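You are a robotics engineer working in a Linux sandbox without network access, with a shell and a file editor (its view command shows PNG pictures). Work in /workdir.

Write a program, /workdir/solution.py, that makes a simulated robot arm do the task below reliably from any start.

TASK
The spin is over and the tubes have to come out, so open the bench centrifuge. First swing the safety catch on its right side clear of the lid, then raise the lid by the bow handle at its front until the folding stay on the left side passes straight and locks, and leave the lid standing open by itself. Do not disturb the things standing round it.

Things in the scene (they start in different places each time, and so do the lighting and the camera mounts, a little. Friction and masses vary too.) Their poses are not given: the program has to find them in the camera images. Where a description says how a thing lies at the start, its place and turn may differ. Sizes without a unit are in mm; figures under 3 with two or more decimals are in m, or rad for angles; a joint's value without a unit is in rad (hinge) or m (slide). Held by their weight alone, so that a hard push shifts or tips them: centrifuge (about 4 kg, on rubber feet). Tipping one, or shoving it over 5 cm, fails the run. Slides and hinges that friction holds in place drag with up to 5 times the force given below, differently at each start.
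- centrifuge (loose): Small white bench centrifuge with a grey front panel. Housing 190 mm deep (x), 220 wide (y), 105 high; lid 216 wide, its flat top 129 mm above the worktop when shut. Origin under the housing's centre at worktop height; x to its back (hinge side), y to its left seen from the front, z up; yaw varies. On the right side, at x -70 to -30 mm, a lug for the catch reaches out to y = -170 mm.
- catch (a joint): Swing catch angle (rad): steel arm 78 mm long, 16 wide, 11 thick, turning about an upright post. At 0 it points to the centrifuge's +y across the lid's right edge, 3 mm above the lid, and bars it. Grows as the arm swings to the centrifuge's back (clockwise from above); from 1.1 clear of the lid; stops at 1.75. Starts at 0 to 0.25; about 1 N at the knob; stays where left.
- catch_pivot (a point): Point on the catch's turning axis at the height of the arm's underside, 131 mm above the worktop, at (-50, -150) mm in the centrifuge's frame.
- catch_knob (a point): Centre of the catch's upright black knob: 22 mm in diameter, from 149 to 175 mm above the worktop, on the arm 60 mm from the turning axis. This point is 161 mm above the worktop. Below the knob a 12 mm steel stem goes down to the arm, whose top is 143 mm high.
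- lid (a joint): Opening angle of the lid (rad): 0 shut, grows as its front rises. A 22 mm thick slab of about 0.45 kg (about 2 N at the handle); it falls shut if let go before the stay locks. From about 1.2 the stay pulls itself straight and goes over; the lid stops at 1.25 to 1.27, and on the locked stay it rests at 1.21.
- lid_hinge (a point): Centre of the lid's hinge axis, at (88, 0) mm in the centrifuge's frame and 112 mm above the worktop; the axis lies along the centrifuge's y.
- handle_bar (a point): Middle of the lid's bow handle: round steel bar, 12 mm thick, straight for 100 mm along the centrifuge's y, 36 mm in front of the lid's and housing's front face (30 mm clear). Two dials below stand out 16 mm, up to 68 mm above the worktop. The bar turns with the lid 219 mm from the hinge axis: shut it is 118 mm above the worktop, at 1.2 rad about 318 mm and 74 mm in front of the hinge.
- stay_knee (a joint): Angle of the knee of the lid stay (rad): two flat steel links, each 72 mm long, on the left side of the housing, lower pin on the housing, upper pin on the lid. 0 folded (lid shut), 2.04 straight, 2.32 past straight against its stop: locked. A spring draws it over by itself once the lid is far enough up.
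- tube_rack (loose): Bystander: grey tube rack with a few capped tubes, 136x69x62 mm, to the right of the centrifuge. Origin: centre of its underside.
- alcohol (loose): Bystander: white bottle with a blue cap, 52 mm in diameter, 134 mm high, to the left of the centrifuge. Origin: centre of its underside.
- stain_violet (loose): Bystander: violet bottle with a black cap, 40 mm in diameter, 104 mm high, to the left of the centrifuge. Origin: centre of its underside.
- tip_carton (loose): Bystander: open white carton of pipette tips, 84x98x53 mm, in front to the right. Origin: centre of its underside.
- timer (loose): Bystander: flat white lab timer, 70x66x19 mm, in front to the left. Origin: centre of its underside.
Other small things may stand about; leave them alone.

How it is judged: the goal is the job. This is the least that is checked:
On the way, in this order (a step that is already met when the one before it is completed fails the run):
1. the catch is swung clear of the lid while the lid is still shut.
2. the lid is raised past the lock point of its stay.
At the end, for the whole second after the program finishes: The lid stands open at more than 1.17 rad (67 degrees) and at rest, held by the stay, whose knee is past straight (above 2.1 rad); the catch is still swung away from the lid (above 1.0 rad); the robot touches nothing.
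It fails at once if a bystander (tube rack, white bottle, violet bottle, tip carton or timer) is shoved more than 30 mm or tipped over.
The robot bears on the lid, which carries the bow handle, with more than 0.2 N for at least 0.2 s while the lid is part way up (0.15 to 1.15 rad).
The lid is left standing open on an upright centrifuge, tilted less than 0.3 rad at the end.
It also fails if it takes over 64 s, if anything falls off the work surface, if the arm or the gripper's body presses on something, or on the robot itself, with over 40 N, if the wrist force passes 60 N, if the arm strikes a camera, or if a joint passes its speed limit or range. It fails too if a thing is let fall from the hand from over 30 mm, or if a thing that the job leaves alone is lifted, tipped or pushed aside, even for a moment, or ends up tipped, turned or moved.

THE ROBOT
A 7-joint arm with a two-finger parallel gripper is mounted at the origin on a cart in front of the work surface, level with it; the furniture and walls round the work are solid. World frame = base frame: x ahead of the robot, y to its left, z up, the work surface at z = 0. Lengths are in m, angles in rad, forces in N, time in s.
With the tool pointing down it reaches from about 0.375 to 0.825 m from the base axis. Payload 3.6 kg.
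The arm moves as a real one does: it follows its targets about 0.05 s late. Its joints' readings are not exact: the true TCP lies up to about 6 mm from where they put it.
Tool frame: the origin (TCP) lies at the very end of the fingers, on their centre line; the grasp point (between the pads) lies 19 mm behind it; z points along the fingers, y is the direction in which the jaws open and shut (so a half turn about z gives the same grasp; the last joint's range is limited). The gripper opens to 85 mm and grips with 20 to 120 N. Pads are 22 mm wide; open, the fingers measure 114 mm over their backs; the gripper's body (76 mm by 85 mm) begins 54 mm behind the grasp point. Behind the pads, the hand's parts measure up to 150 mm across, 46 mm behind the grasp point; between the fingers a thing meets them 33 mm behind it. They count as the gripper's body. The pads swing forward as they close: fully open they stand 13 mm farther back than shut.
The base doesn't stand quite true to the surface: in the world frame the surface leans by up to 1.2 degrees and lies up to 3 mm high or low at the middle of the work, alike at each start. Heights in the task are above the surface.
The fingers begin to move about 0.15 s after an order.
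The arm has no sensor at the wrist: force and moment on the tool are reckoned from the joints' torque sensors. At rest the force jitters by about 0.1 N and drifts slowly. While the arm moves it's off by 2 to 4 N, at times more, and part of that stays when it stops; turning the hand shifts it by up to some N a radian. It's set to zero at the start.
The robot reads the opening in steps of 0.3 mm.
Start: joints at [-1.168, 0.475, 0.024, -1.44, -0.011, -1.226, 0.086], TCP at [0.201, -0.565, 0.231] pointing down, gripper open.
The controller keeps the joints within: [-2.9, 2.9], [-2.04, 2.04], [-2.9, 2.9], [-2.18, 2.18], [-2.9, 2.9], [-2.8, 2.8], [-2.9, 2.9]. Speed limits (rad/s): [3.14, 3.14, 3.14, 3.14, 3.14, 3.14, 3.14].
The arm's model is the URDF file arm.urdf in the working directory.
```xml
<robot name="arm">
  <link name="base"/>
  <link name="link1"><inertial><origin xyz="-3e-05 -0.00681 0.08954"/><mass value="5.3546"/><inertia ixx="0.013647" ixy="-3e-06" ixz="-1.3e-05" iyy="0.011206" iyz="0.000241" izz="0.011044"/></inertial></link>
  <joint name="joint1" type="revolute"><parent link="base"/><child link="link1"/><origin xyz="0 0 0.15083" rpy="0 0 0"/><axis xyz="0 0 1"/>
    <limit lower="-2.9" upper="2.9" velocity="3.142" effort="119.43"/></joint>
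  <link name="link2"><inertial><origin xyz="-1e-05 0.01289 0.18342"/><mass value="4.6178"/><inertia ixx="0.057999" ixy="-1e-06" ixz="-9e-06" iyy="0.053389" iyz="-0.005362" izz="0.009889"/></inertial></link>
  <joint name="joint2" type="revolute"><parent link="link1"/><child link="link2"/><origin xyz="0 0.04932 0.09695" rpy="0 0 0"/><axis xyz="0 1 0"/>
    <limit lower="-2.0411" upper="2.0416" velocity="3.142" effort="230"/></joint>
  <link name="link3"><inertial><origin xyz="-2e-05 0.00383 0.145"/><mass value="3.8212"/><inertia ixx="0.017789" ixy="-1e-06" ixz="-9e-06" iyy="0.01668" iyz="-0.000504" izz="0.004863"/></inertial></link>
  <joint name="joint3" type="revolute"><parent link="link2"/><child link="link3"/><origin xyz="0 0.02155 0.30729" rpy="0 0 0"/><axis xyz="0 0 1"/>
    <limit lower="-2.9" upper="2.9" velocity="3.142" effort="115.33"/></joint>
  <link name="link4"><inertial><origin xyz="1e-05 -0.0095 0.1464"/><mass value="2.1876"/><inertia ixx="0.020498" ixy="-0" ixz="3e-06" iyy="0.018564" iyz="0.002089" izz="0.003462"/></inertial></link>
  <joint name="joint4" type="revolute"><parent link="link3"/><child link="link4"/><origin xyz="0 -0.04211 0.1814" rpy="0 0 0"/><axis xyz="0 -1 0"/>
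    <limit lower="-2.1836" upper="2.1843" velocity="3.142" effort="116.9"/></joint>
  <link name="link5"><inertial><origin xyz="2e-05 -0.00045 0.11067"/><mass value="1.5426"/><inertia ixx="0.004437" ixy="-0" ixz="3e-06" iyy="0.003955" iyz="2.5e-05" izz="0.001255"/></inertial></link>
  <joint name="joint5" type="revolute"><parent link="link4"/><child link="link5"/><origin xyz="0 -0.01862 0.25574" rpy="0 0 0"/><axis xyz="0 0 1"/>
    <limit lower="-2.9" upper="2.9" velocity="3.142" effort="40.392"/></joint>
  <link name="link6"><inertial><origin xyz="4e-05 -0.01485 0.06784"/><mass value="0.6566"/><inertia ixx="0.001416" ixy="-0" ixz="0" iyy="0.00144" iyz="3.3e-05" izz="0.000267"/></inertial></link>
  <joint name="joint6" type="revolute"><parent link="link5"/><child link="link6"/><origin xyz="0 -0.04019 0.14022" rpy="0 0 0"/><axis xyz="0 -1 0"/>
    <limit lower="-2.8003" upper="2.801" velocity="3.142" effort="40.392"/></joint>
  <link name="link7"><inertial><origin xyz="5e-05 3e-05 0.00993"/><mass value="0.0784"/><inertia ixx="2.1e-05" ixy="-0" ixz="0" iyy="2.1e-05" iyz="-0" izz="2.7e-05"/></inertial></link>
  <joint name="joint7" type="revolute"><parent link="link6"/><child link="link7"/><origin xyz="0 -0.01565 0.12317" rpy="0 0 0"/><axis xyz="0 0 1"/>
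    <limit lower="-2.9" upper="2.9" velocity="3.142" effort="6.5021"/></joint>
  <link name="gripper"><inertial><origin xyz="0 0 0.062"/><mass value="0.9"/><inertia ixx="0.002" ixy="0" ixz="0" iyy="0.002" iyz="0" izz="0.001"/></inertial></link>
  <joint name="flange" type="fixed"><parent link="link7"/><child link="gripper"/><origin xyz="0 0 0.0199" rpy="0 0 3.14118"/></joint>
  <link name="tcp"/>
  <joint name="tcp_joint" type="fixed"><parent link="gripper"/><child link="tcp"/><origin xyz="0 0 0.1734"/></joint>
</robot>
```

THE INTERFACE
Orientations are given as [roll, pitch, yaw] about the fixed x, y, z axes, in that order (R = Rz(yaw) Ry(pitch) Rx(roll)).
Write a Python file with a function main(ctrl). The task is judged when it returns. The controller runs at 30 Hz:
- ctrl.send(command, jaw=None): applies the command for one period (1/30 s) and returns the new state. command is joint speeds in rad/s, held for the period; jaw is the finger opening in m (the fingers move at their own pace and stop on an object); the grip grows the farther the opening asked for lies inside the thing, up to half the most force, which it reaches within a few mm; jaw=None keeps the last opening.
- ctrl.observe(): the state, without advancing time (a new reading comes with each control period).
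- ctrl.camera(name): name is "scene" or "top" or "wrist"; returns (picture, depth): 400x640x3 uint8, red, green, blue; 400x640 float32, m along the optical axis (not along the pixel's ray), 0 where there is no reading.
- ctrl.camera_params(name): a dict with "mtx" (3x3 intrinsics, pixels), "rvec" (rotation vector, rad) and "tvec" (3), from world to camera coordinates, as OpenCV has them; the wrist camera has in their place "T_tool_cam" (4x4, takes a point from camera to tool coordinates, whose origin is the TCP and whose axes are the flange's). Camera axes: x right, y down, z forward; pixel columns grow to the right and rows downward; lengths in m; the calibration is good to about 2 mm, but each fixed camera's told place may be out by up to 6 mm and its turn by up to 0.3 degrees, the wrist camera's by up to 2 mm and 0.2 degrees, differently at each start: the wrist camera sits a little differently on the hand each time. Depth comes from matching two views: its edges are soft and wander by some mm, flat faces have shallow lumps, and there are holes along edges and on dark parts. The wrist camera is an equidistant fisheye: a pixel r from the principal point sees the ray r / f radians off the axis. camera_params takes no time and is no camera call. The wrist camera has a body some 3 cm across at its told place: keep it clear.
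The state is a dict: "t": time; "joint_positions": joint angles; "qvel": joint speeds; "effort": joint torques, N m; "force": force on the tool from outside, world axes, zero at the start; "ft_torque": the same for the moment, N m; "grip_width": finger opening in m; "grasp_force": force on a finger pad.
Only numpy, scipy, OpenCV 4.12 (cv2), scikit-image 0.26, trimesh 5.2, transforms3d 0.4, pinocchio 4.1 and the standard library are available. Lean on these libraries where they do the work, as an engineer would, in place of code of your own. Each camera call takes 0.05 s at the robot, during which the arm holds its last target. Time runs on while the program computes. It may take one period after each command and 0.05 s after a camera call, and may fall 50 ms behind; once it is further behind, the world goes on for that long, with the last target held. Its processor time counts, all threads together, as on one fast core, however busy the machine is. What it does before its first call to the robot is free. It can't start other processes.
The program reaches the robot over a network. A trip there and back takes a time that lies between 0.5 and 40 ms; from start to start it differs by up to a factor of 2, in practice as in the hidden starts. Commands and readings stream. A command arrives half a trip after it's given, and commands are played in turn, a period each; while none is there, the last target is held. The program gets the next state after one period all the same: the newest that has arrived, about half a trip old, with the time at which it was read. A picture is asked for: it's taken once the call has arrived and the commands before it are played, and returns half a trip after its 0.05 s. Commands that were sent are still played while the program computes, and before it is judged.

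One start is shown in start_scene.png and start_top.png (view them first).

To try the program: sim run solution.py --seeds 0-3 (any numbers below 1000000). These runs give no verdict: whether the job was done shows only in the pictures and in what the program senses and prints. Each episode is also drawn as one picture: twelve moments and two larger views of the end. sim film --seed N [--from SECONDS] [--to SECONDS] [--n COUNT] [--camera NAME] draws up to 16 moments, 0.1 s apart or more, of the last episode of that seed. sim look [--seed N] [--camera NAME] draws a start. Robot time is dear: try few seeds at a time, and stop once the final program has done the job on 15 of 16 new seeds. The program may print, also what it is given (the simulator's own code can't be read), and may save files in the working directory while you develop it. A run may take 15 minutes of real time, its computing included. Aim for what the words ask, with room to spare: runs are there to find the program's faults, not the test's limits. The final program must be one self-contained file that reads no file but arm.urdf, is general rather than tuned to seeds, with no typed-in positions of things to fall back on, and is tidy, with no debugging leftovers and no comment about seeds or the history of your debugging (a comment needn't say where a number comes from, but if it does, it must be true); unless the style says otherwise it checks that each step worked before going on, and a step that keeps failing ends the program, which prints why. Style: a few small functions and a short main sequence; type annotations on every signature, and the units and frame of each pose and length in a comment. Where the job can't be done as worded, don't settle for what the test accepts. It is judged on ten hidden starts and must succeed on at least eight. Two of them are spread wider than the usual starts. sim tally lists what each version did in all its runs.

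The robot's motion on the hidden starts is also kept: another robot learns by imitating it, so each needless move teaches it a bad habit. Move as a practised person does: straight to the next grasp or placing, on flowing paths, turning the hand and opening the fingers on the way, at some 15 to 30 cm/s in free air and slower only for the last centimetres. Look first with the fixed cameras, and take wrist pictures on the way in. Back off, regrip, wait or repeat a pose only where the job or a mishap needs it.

View /workdir/start_scene.png

View /workdir/start_top.png

```bash
cd /workdir; ls -la; sim --help; sim run --help; sim look --help; sim film --help; nproc; python -V; python -c "import matplotlib"
```

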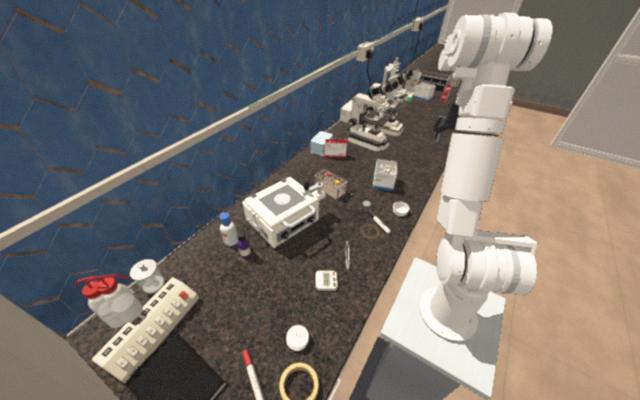

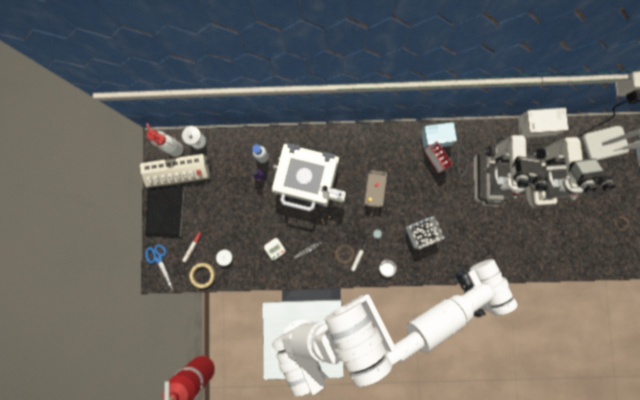

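```text
total 764
drwxr-xr-x  3 agent agent   4096 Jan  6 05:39 .
drwxr-xr-x 23 root  root    4096 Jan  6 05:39 ..
-rw-r--r--  1 agent agent   3479 Jan  1  1970 arm.urdf
drwxr-xr-x  2 agent agent   4096 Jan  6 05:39 pics
-rw-r--r--  1 agent agent 433095 Jan  1  1970 start_scene.png
-rw-r--r--  1 agent agent 328406 Jan  1  1970 start_top.png
usage: sim [-h] {run,look,film,tally} ...

positional arguments:
  {run,look,film,tally}

options:
  -h, --help            show this help message and exit
usage: sim run [-h] [--seeds SEEDS] [--film] program

positional arguments:
  program

options:
  -h, --help     show this help message and exit
  --seeds SEEDS
  --film
usage: sim look [-h] [--seed SEED] [--camera CAMERA]

options:
  -h, --help       show this help message and exit
  --seed SEED
  --camera CAMERA
usage: sim film [-h] [--seed SEED] [--from START] [--to STOP] [--n N]
                [--camera CAMERA]

options:
  -h, --help       show this help message and exit
  --seed SEED
  --from START
  --to STOP
  --n N
  --camera CAMERA
4
Python 3.13.15
Traceback (most recent call last):
  File "<string>", line 1, in <module>
    import matplotlib
ModuleNotFoundError: No module named 'matplotlib'
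```

```bash
cd /workdir; mkdir -p dev data; cat arm.urdf | head -50; ls pics; cat > dev/grab.py <<'E'
import numpy as np, pickle, os, time
def main(ctrl):
    d={}
    for n in ("scene","top","wrist"):
        d[n]=(ctrl.camera(n),ctrl.camera_params(n))
    d['s']=ctrl.observe()
    k=len([f for f in os.listdir('/workdir/data') if f.startswith('g')])
    pickle.dump(d,open(f'/workdir/data/g{time.time_ns()}.pkl','wb'))
    print(d['s'],[d[n][1] for n in ("scene","top","wrist")])
E
sim run dev/grab.py --seeds 0-3; ls data pics
```

```text
<robot name="arm">
  <link name="base"/>
  <link name="link1"><inertial><origin xyz="-3e-05 -0.00681 0.08954"/><mass value="5.3546"/><inertia ixx="0.013647" ixy="-3e-06" ixz="-1.3e-05" iyy="0.011206" iyz="0.000241" izz="0.011044"/></inertial></link>
  <joint name="joint1" type="revolute"><parent link="base"/><child link="link1"/><origin xyz="0 0 0.15083" rpy="0 0 0"/><axis xyz="0 0 1"/>
    <limit lower="-2.9" upper="2.9" velocity="3.142" effort="119.43"/></joint>
  <link name="link2"><inertial><origin xyz="-1e-05 0.01289 0.18342"/><mass value="4.6178"/><inertia ixx="0.057999" ixy="-1e-06" ixz="-9e-06" iyy="0.053389" iyz="-0.005362" izz="0.009889"/></inertial></link>
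  <joint name="joint2" type="revolute"><parent link="link1"/><child link="link2"/><origin xyz="0 0.04932 0.09695" rpy="0 0 0"/><axis xyz="0 1 0"/>
    <limit lower="-2.0411" upper="2.0416" velocity="3.142" effort="230"/></joint>
  <link name="link3"><inertial><origin xyz="-2e-05 0.00383 0.145"/><mass value="3.8212"/><inertia ixx="0.017789" ixy="-1e-06" ixz="-9e-06" iyy="0.01668" iyz="-0.000504" izz="0.004863"/></inertial></link>
  <joint name="joint3" type="revolute"><parent link="link2"/><child link="link3"/><origin xyz="0 0.02155 0.30729" rpy="0 0 0"/><axis xyz="0 0 1"/>
    <limit lower="-2.9" upper="2.9" velocity="3.142" effort="115.33"/></joint>
  <link name="link4"><inertial><origin xyz="1e-05 -0.0095 0.1464"/><mass value="2.1876"/><inertia ixx="0.020498" ixy="-0" ixz="3e-06" iyy="0.018564" iyz="0.002089" izz="0.003462"/></inertial></link>
  <joint name="joint4" type="revolute"><parent link="link3"/><child link="link4"/><origin xyz="0 -0.04211 0.1814" rpy="0 0 0"/><axis xyz="0 -1 0"/>
    <limit lower="-2.1836" upper="2.1843" velocity="3.142" effort="116.9"/></joint>
  <link name="link5"><inertial><origin xyz="2e-05 -0.00045 0.11067"/><mass value="1.5426"/><inertia ixx="0.004437" ixy="-0" ixz="3e-06" iyy="0.003955" iyz="2.5e-05" izz="0.001255"/></inertial></link>
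  <joint name="joint5" type="revolute"><parent link="link4"/><child link="link5"/><origin xyz="0 -0.01862 0.25574" rpy="0 0 0"/><axis xyz="0 0 1"/>
    <limit lower="-2.9" upper="2.9" velocity="3.142" effort="40.392"/></joint>
  <link name="link6"><inertial><origin xyz="4e-05 -0.01485 0.06784"/><mass value="0.6566"/><inertia ixx="0.001416" ixy="-0" ixz="0" iyy="0.00144" iyz="3.3e-05" izz="0.000267"/></inertial></link>
  <joint name="joint6" type="revolute"><parent link="link5"/><child link="link6"/><origin xyz="0 -0.04019 0.14022" rpy="0 0 0"/><axis xyz="0 -1 0"/>
    <limit lower="-2.8003" upper="2.801" velocity="3.142" effort="40.392"/></joint>
  <link name="link7"><inertial><origin xyz="5e-05 3e-05 0.00993"/><mass value="0.0784"/><inertia ixx="2.1e-05" ixy="-0" ixz="0" iyy="2.1e-05" iyz="-0" izz="2.7e-05"/></inertial></link>
  <joint name="joint7" type="revolute"><parent link="link6"/><child link="link7"/><origin xyz="0 -0.01565 0.12317" rpy="0 0 0"/><axis xyz="0 0 1"/>
    <limit lower="-2.9" upper="2.9" velocity="3.142" effort="6.5021"/></joint>
  <link name="gripper"><inertial><origin xyz="0 0 0.062"/><mass value="0.9"/><inertia ixx="0.002" ixy="0" ixz="0" iyy="0.002" iyz="0" izz="0.001"/></inertial></link>
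  <joint name="flange" type="fixed"><parent link="link7"/><child link="gripper"/><origin xyz="0 0 0.0199" rpy="0 0 3.14118"/></joint>
  <link name="tcp"/>
  <joint name="tcp_joint" type="fixed"><parent link="gripper"/><child link="tcp"/><origin xyz="0 0 0.1734"/></joint>
</robot>seed 0: ran (1.57 s)
  peaks (forces smoothed over 0.04 s; joint_speed as a share of its limit): {'wrist_N': 0.23, 'joint_speed': 0.0}
  printed:
    {'t': 0.25, 'joint_positions': array([-1.16448431,  0.47552932,  0.0263725 , -1.44035635, -0.00820158,
           -1.22413177,  0.0867032 ]), 'qvel': array([-0.00217527, -0.00033573, -0.00112121,  0.00019118, -0.00195801,
            0.00044107, -0.00016718]), 'effort': array([-4.31048211e-01, -4.87777948e+01, -2.29313820e+00,  1.90336468e+01,
           -1.10371883e+00,  1.64918868e-02, -1.14721272e-02]), 'force': array([-0.45508739, -0.48124452, -0.18236922]), 'ft_torque': array([-0.06211471,  0.07884779, -0.01340814]), 'grasp_force': 0.0, 'grip_width': 0.08544900000000001} [{'mtx': array([[282.61692683,   0.        , 317.72950512],
           [  0.        , 282.61692683, 199.27244209],
           [  0.        ,   0.        ,   1.        ]]), 'rvec': array([ 0.62067406, -2.61251584,  1.15034396]), 'tvec': array([0.39204835, 0.30696022, 0.83175767])}, {'mtx': array([[375.37421155,   0.        , 325.41413361],
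           [  0.        , 375.37421155, 208.0252784 ],
           [  0.        ,   0.        ,   1.        ]]), 'rvec': array([ 2.17726321, -2.17111397,  0.10824364]), 'tvec': array([-0.09813159,  0.54585785,  1.4868605 ])}, {'mtx': array([[309.70691629,   0.        , 317.83428363],
           [  0.        , 309.70691629, 196.87347209],
           [  0.        ,   0.        ,   1.        ]]), 'T_tool_cam': array([[ 1.71141784e-03, -9.48251632e-01, -3.17515218e-01,
             8.16710201e-02],
           [ 9.99998389e-01,  1.45071179e-03,  1.05750921e-03,
            -1.35769120e-02],
           [-5.42161764e-04, -3.17516516e-01,  9.48252587e-01,
            -1.43260320e-01],
           [ 0.00000000e+00,  0.00000000e+00,  0.00000000e+00,
             1.00000000e+00]])}]
seed 1: ran (1.54 s)
  peaks (forces smoothed over 0.04 s; joint_speed as a share of its limit): {'wrist_N': 0.23, 'joint_speed': 0.0}
  printed:
    {'t': 0.225, 'joint_positions': array([-1.16440685,  0.4755265 ,  0.02641707, -1.44035221, -0.00818353,
           -1.22412696,  0.08670262]), 'qvel': array([-1.71928018e-03, -9.18164256e-04, -1.20244717e-03,  4.65512924e-04,
           -2.95576592e-04,  3.14234233e-04, -4.41569516e-05]), 'effort': array([-5.73301534e-01, -4.88131059e+01, -2.40751991e+00,  1.90858141e+01,
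           -1.20962172e+00,  5.75038784e-02, -1.60975128e-02]), 'force': array([-0.00769752, -0.25665585, -0.34518042]), 'ft_torque': array([ 0.01851443, -0.00412597, -0.02077708]), 'grasp_force': 0.0, 'grip_width': 0.08544900000000001} [{'mtx': array([[282.61692683,   0.        , 317.72950512],
           [  0.        , 282.61692683, 199.27244209],
           [  0.        ,   0.        ,   1.        ]]), 'rvec': array([ 0.69922151, -2.58852432,  1.14043563]), 'tvec': array([0.42548582, 0.31928583, 0.8282611 ])}, {'mtx': array([[375.37421155,   0.        , 325.41413361],
           [  0.        , 375.37421155, 208.0252784 ],
           [  0.        ,   0.        ,   1.        ]]), 'rvec': array([ 2.16680303, -2.20864511,  0.08801678]), 'tvec': array([-0.10424998,  0.51368541,  1.4939491 ])}, {'mtx': array([[309.70691629,   0.        , 317.83428363],
           [  0.        , 309.70691629, 196.87347209],
           [  0.        ,   0.        ,   1.        ]]), 'T_tool_cam': array([[ 1.71141784e-03, -9.48251632e-01, -3.17515218e-01,
             8.16707682e-02],
           [ 9.99998389e-01,  1.45071179e-03,  1.05750921e-03,
            -1.35756080e-02],
           [-5.42161764e-04, -3.17516516e-01,  9.48252587e-01,
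            -1.43258709e-01],
           [ 0.00000000e+00,  0.00000000e+00,  0.00000000e+00,
             1.00000000e+00]])}]
seed 2: ran (1.57 s)
  peaks (forces smoothed over 0.04 s; joint_speed as a share of its limit): {'wrist_N': 0.23, 'joint_speed': 0.0}
  printed:
    {'t': 0.25, 'joint_positions': array([-1.16448474,  0.47552977,  0.02637359, -1.44035722, -0.00820003,
           -1.22413077,  0.08670317]), 'qvel': array([-0.00249673, -0.00038372, -0.002968  ,  0.00074844, -0.00117494,
           -0.00238947, -0.00047555]), 'effort': array([ -0.68283082, -49.20873969,  -2.60339858,  18.97841125,
            -1.20716846,  -0.06031992,   0.09680988]), 'force': array([ 0.10698718, -1.18288773, -0.52861984]), 'ft_torque': array([ 0.06994706, -0.03846616,  0.08205918]), 'grasp_force': 0.0, 'grip_width': 0.08544900000000001} [{'mtx': array([[282.61692683,   0.        , 317.72950512],
           [  0.        , 282.61692683, 199.27244209],
           [  0.        ,   0.        ,   1.        ]]), 'rvec': array([ 0.68811863, -2.60143214,  1.14439937]), 'tvec': array([0.38871005, 0.32352724, 0.83429858])}, {'mtx': array([[375.37421155,   0.        , 325.41413361],
           [  0.        , 375.37421155, 208.0252784 ],
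           [  0.        ,   0.        ,   1.        ]]), 'rvec': array([ 2.14053986, -2.20457886,  0.09941542]), 'tvec': array([-0.09282391,  0.53355348,  1.51401966])}, {'mtx': array([[309.70691629,   0.        , 317.83428363],
           [  0.        , 309.70691629, 196.87347209],
           [  0.        ,   0.        ,   1.        ]]), 'T_tool_cam': array([[ 1.71141784e-03, -9.48251632e-01, -3.17515218e-01,
             8.16731840e-02],
           [ 9.99998389e-01,  1.45071179e-03,  1.05750921e-03,
            -1.35737346e-02],
           [-5.42161764e-04, -3.17516516e-01,  9.48252587e-01,
            -1.43256839e-01],
           [ 0.00000000e+00,  0.00000000e+00,  0.00000000e+00,
             1.00000000e+00]])}]
seed 3: ran (1.57 s)
  peaks (forces smoothed over 0.04 s; joint_speed as a share of its limit): {'wrist_N': 0.23, 'joint_speed': 0.0}
  printed:
    {'t': 0.25, 'joint_positions': array([-1.16448513,  0.47552882,  0.02637454, -1.44035461, -0.00820225,
           -1.22413398,  0.08670318]), 'qvel': array([-4.27956118e-03, -8.24212430e-05, -5.40138375e-04, -5.98044279e-04,
           -1.05270946e-03,  7.75895369e-04, -2.40451916e-03]), 'effort': array([-1.36602595e-01, -4.84403201e+01, -1.98663887e+00,  1.90482844e+01,
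           -1.05170725e+00,  1.29771702e-01, -3.58001683e-02]), 'force': array([-0.96570804,  0.01248734,  0.16115226]), 'ft_torque': array([-0.00540005,  0.0680177 , -0.04562584]), 'grasp_force': 0.0, 'grip_width': 0.08544900000000001} [{'mtx': array([[282.61692683,   0.        , 317.72950512],
           [  0.        , 282.61692683, 199.27244209],
           [  0.        ,   0.        ,   1.        ]]), 'rvec': array([ 0.71950784, -2.59760544,  1.15152471]), 'tvec': array([0.39686883, 0.33323354, 0.8399769 ])}, {'mtx': array([[375.37421155,   0.        , 325.41413361],
           [  0.        , 375.37421155, 208.0252784 ],
           [  0.        ,   0.        ,   1.        ]]), 'rvec': array([ 2.16680346, -2.1940664 ,  0.08705113]), 'tvec': array([-0.10347867,  0.52668941,  1.51476556])}, {'mtx': array([[309.70691629,   0.        , 317.83428363],
           [  0.        , 309.70691629, 196.87347209],
           [  0.        ,   0.        ,   1.        ]]), 'T_tool_cam': array([[ 1.71141784e-03, -9.48251632e-01, -3.17515218e-01,
             8.16714457e-02],
           [ 9.99998389e-01,  1.45071179e-03,  1.05750921e-03,
            -1.35759768e-02],
           [-5.42161764e-04, -3.17516516e-01,  9.48252587e-01,
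            -1.43259265e-01],
           [ 0.00000000e+00,  0.00000000e+00,  0.00000000e+00,
             1.00000000e+00]])}]
4 run
data:
g1799213999047495660.pkl
g1799213999063066091.pkl
g1799213999109033284.pkl
g1799213999138351655.pkl

pics:
```

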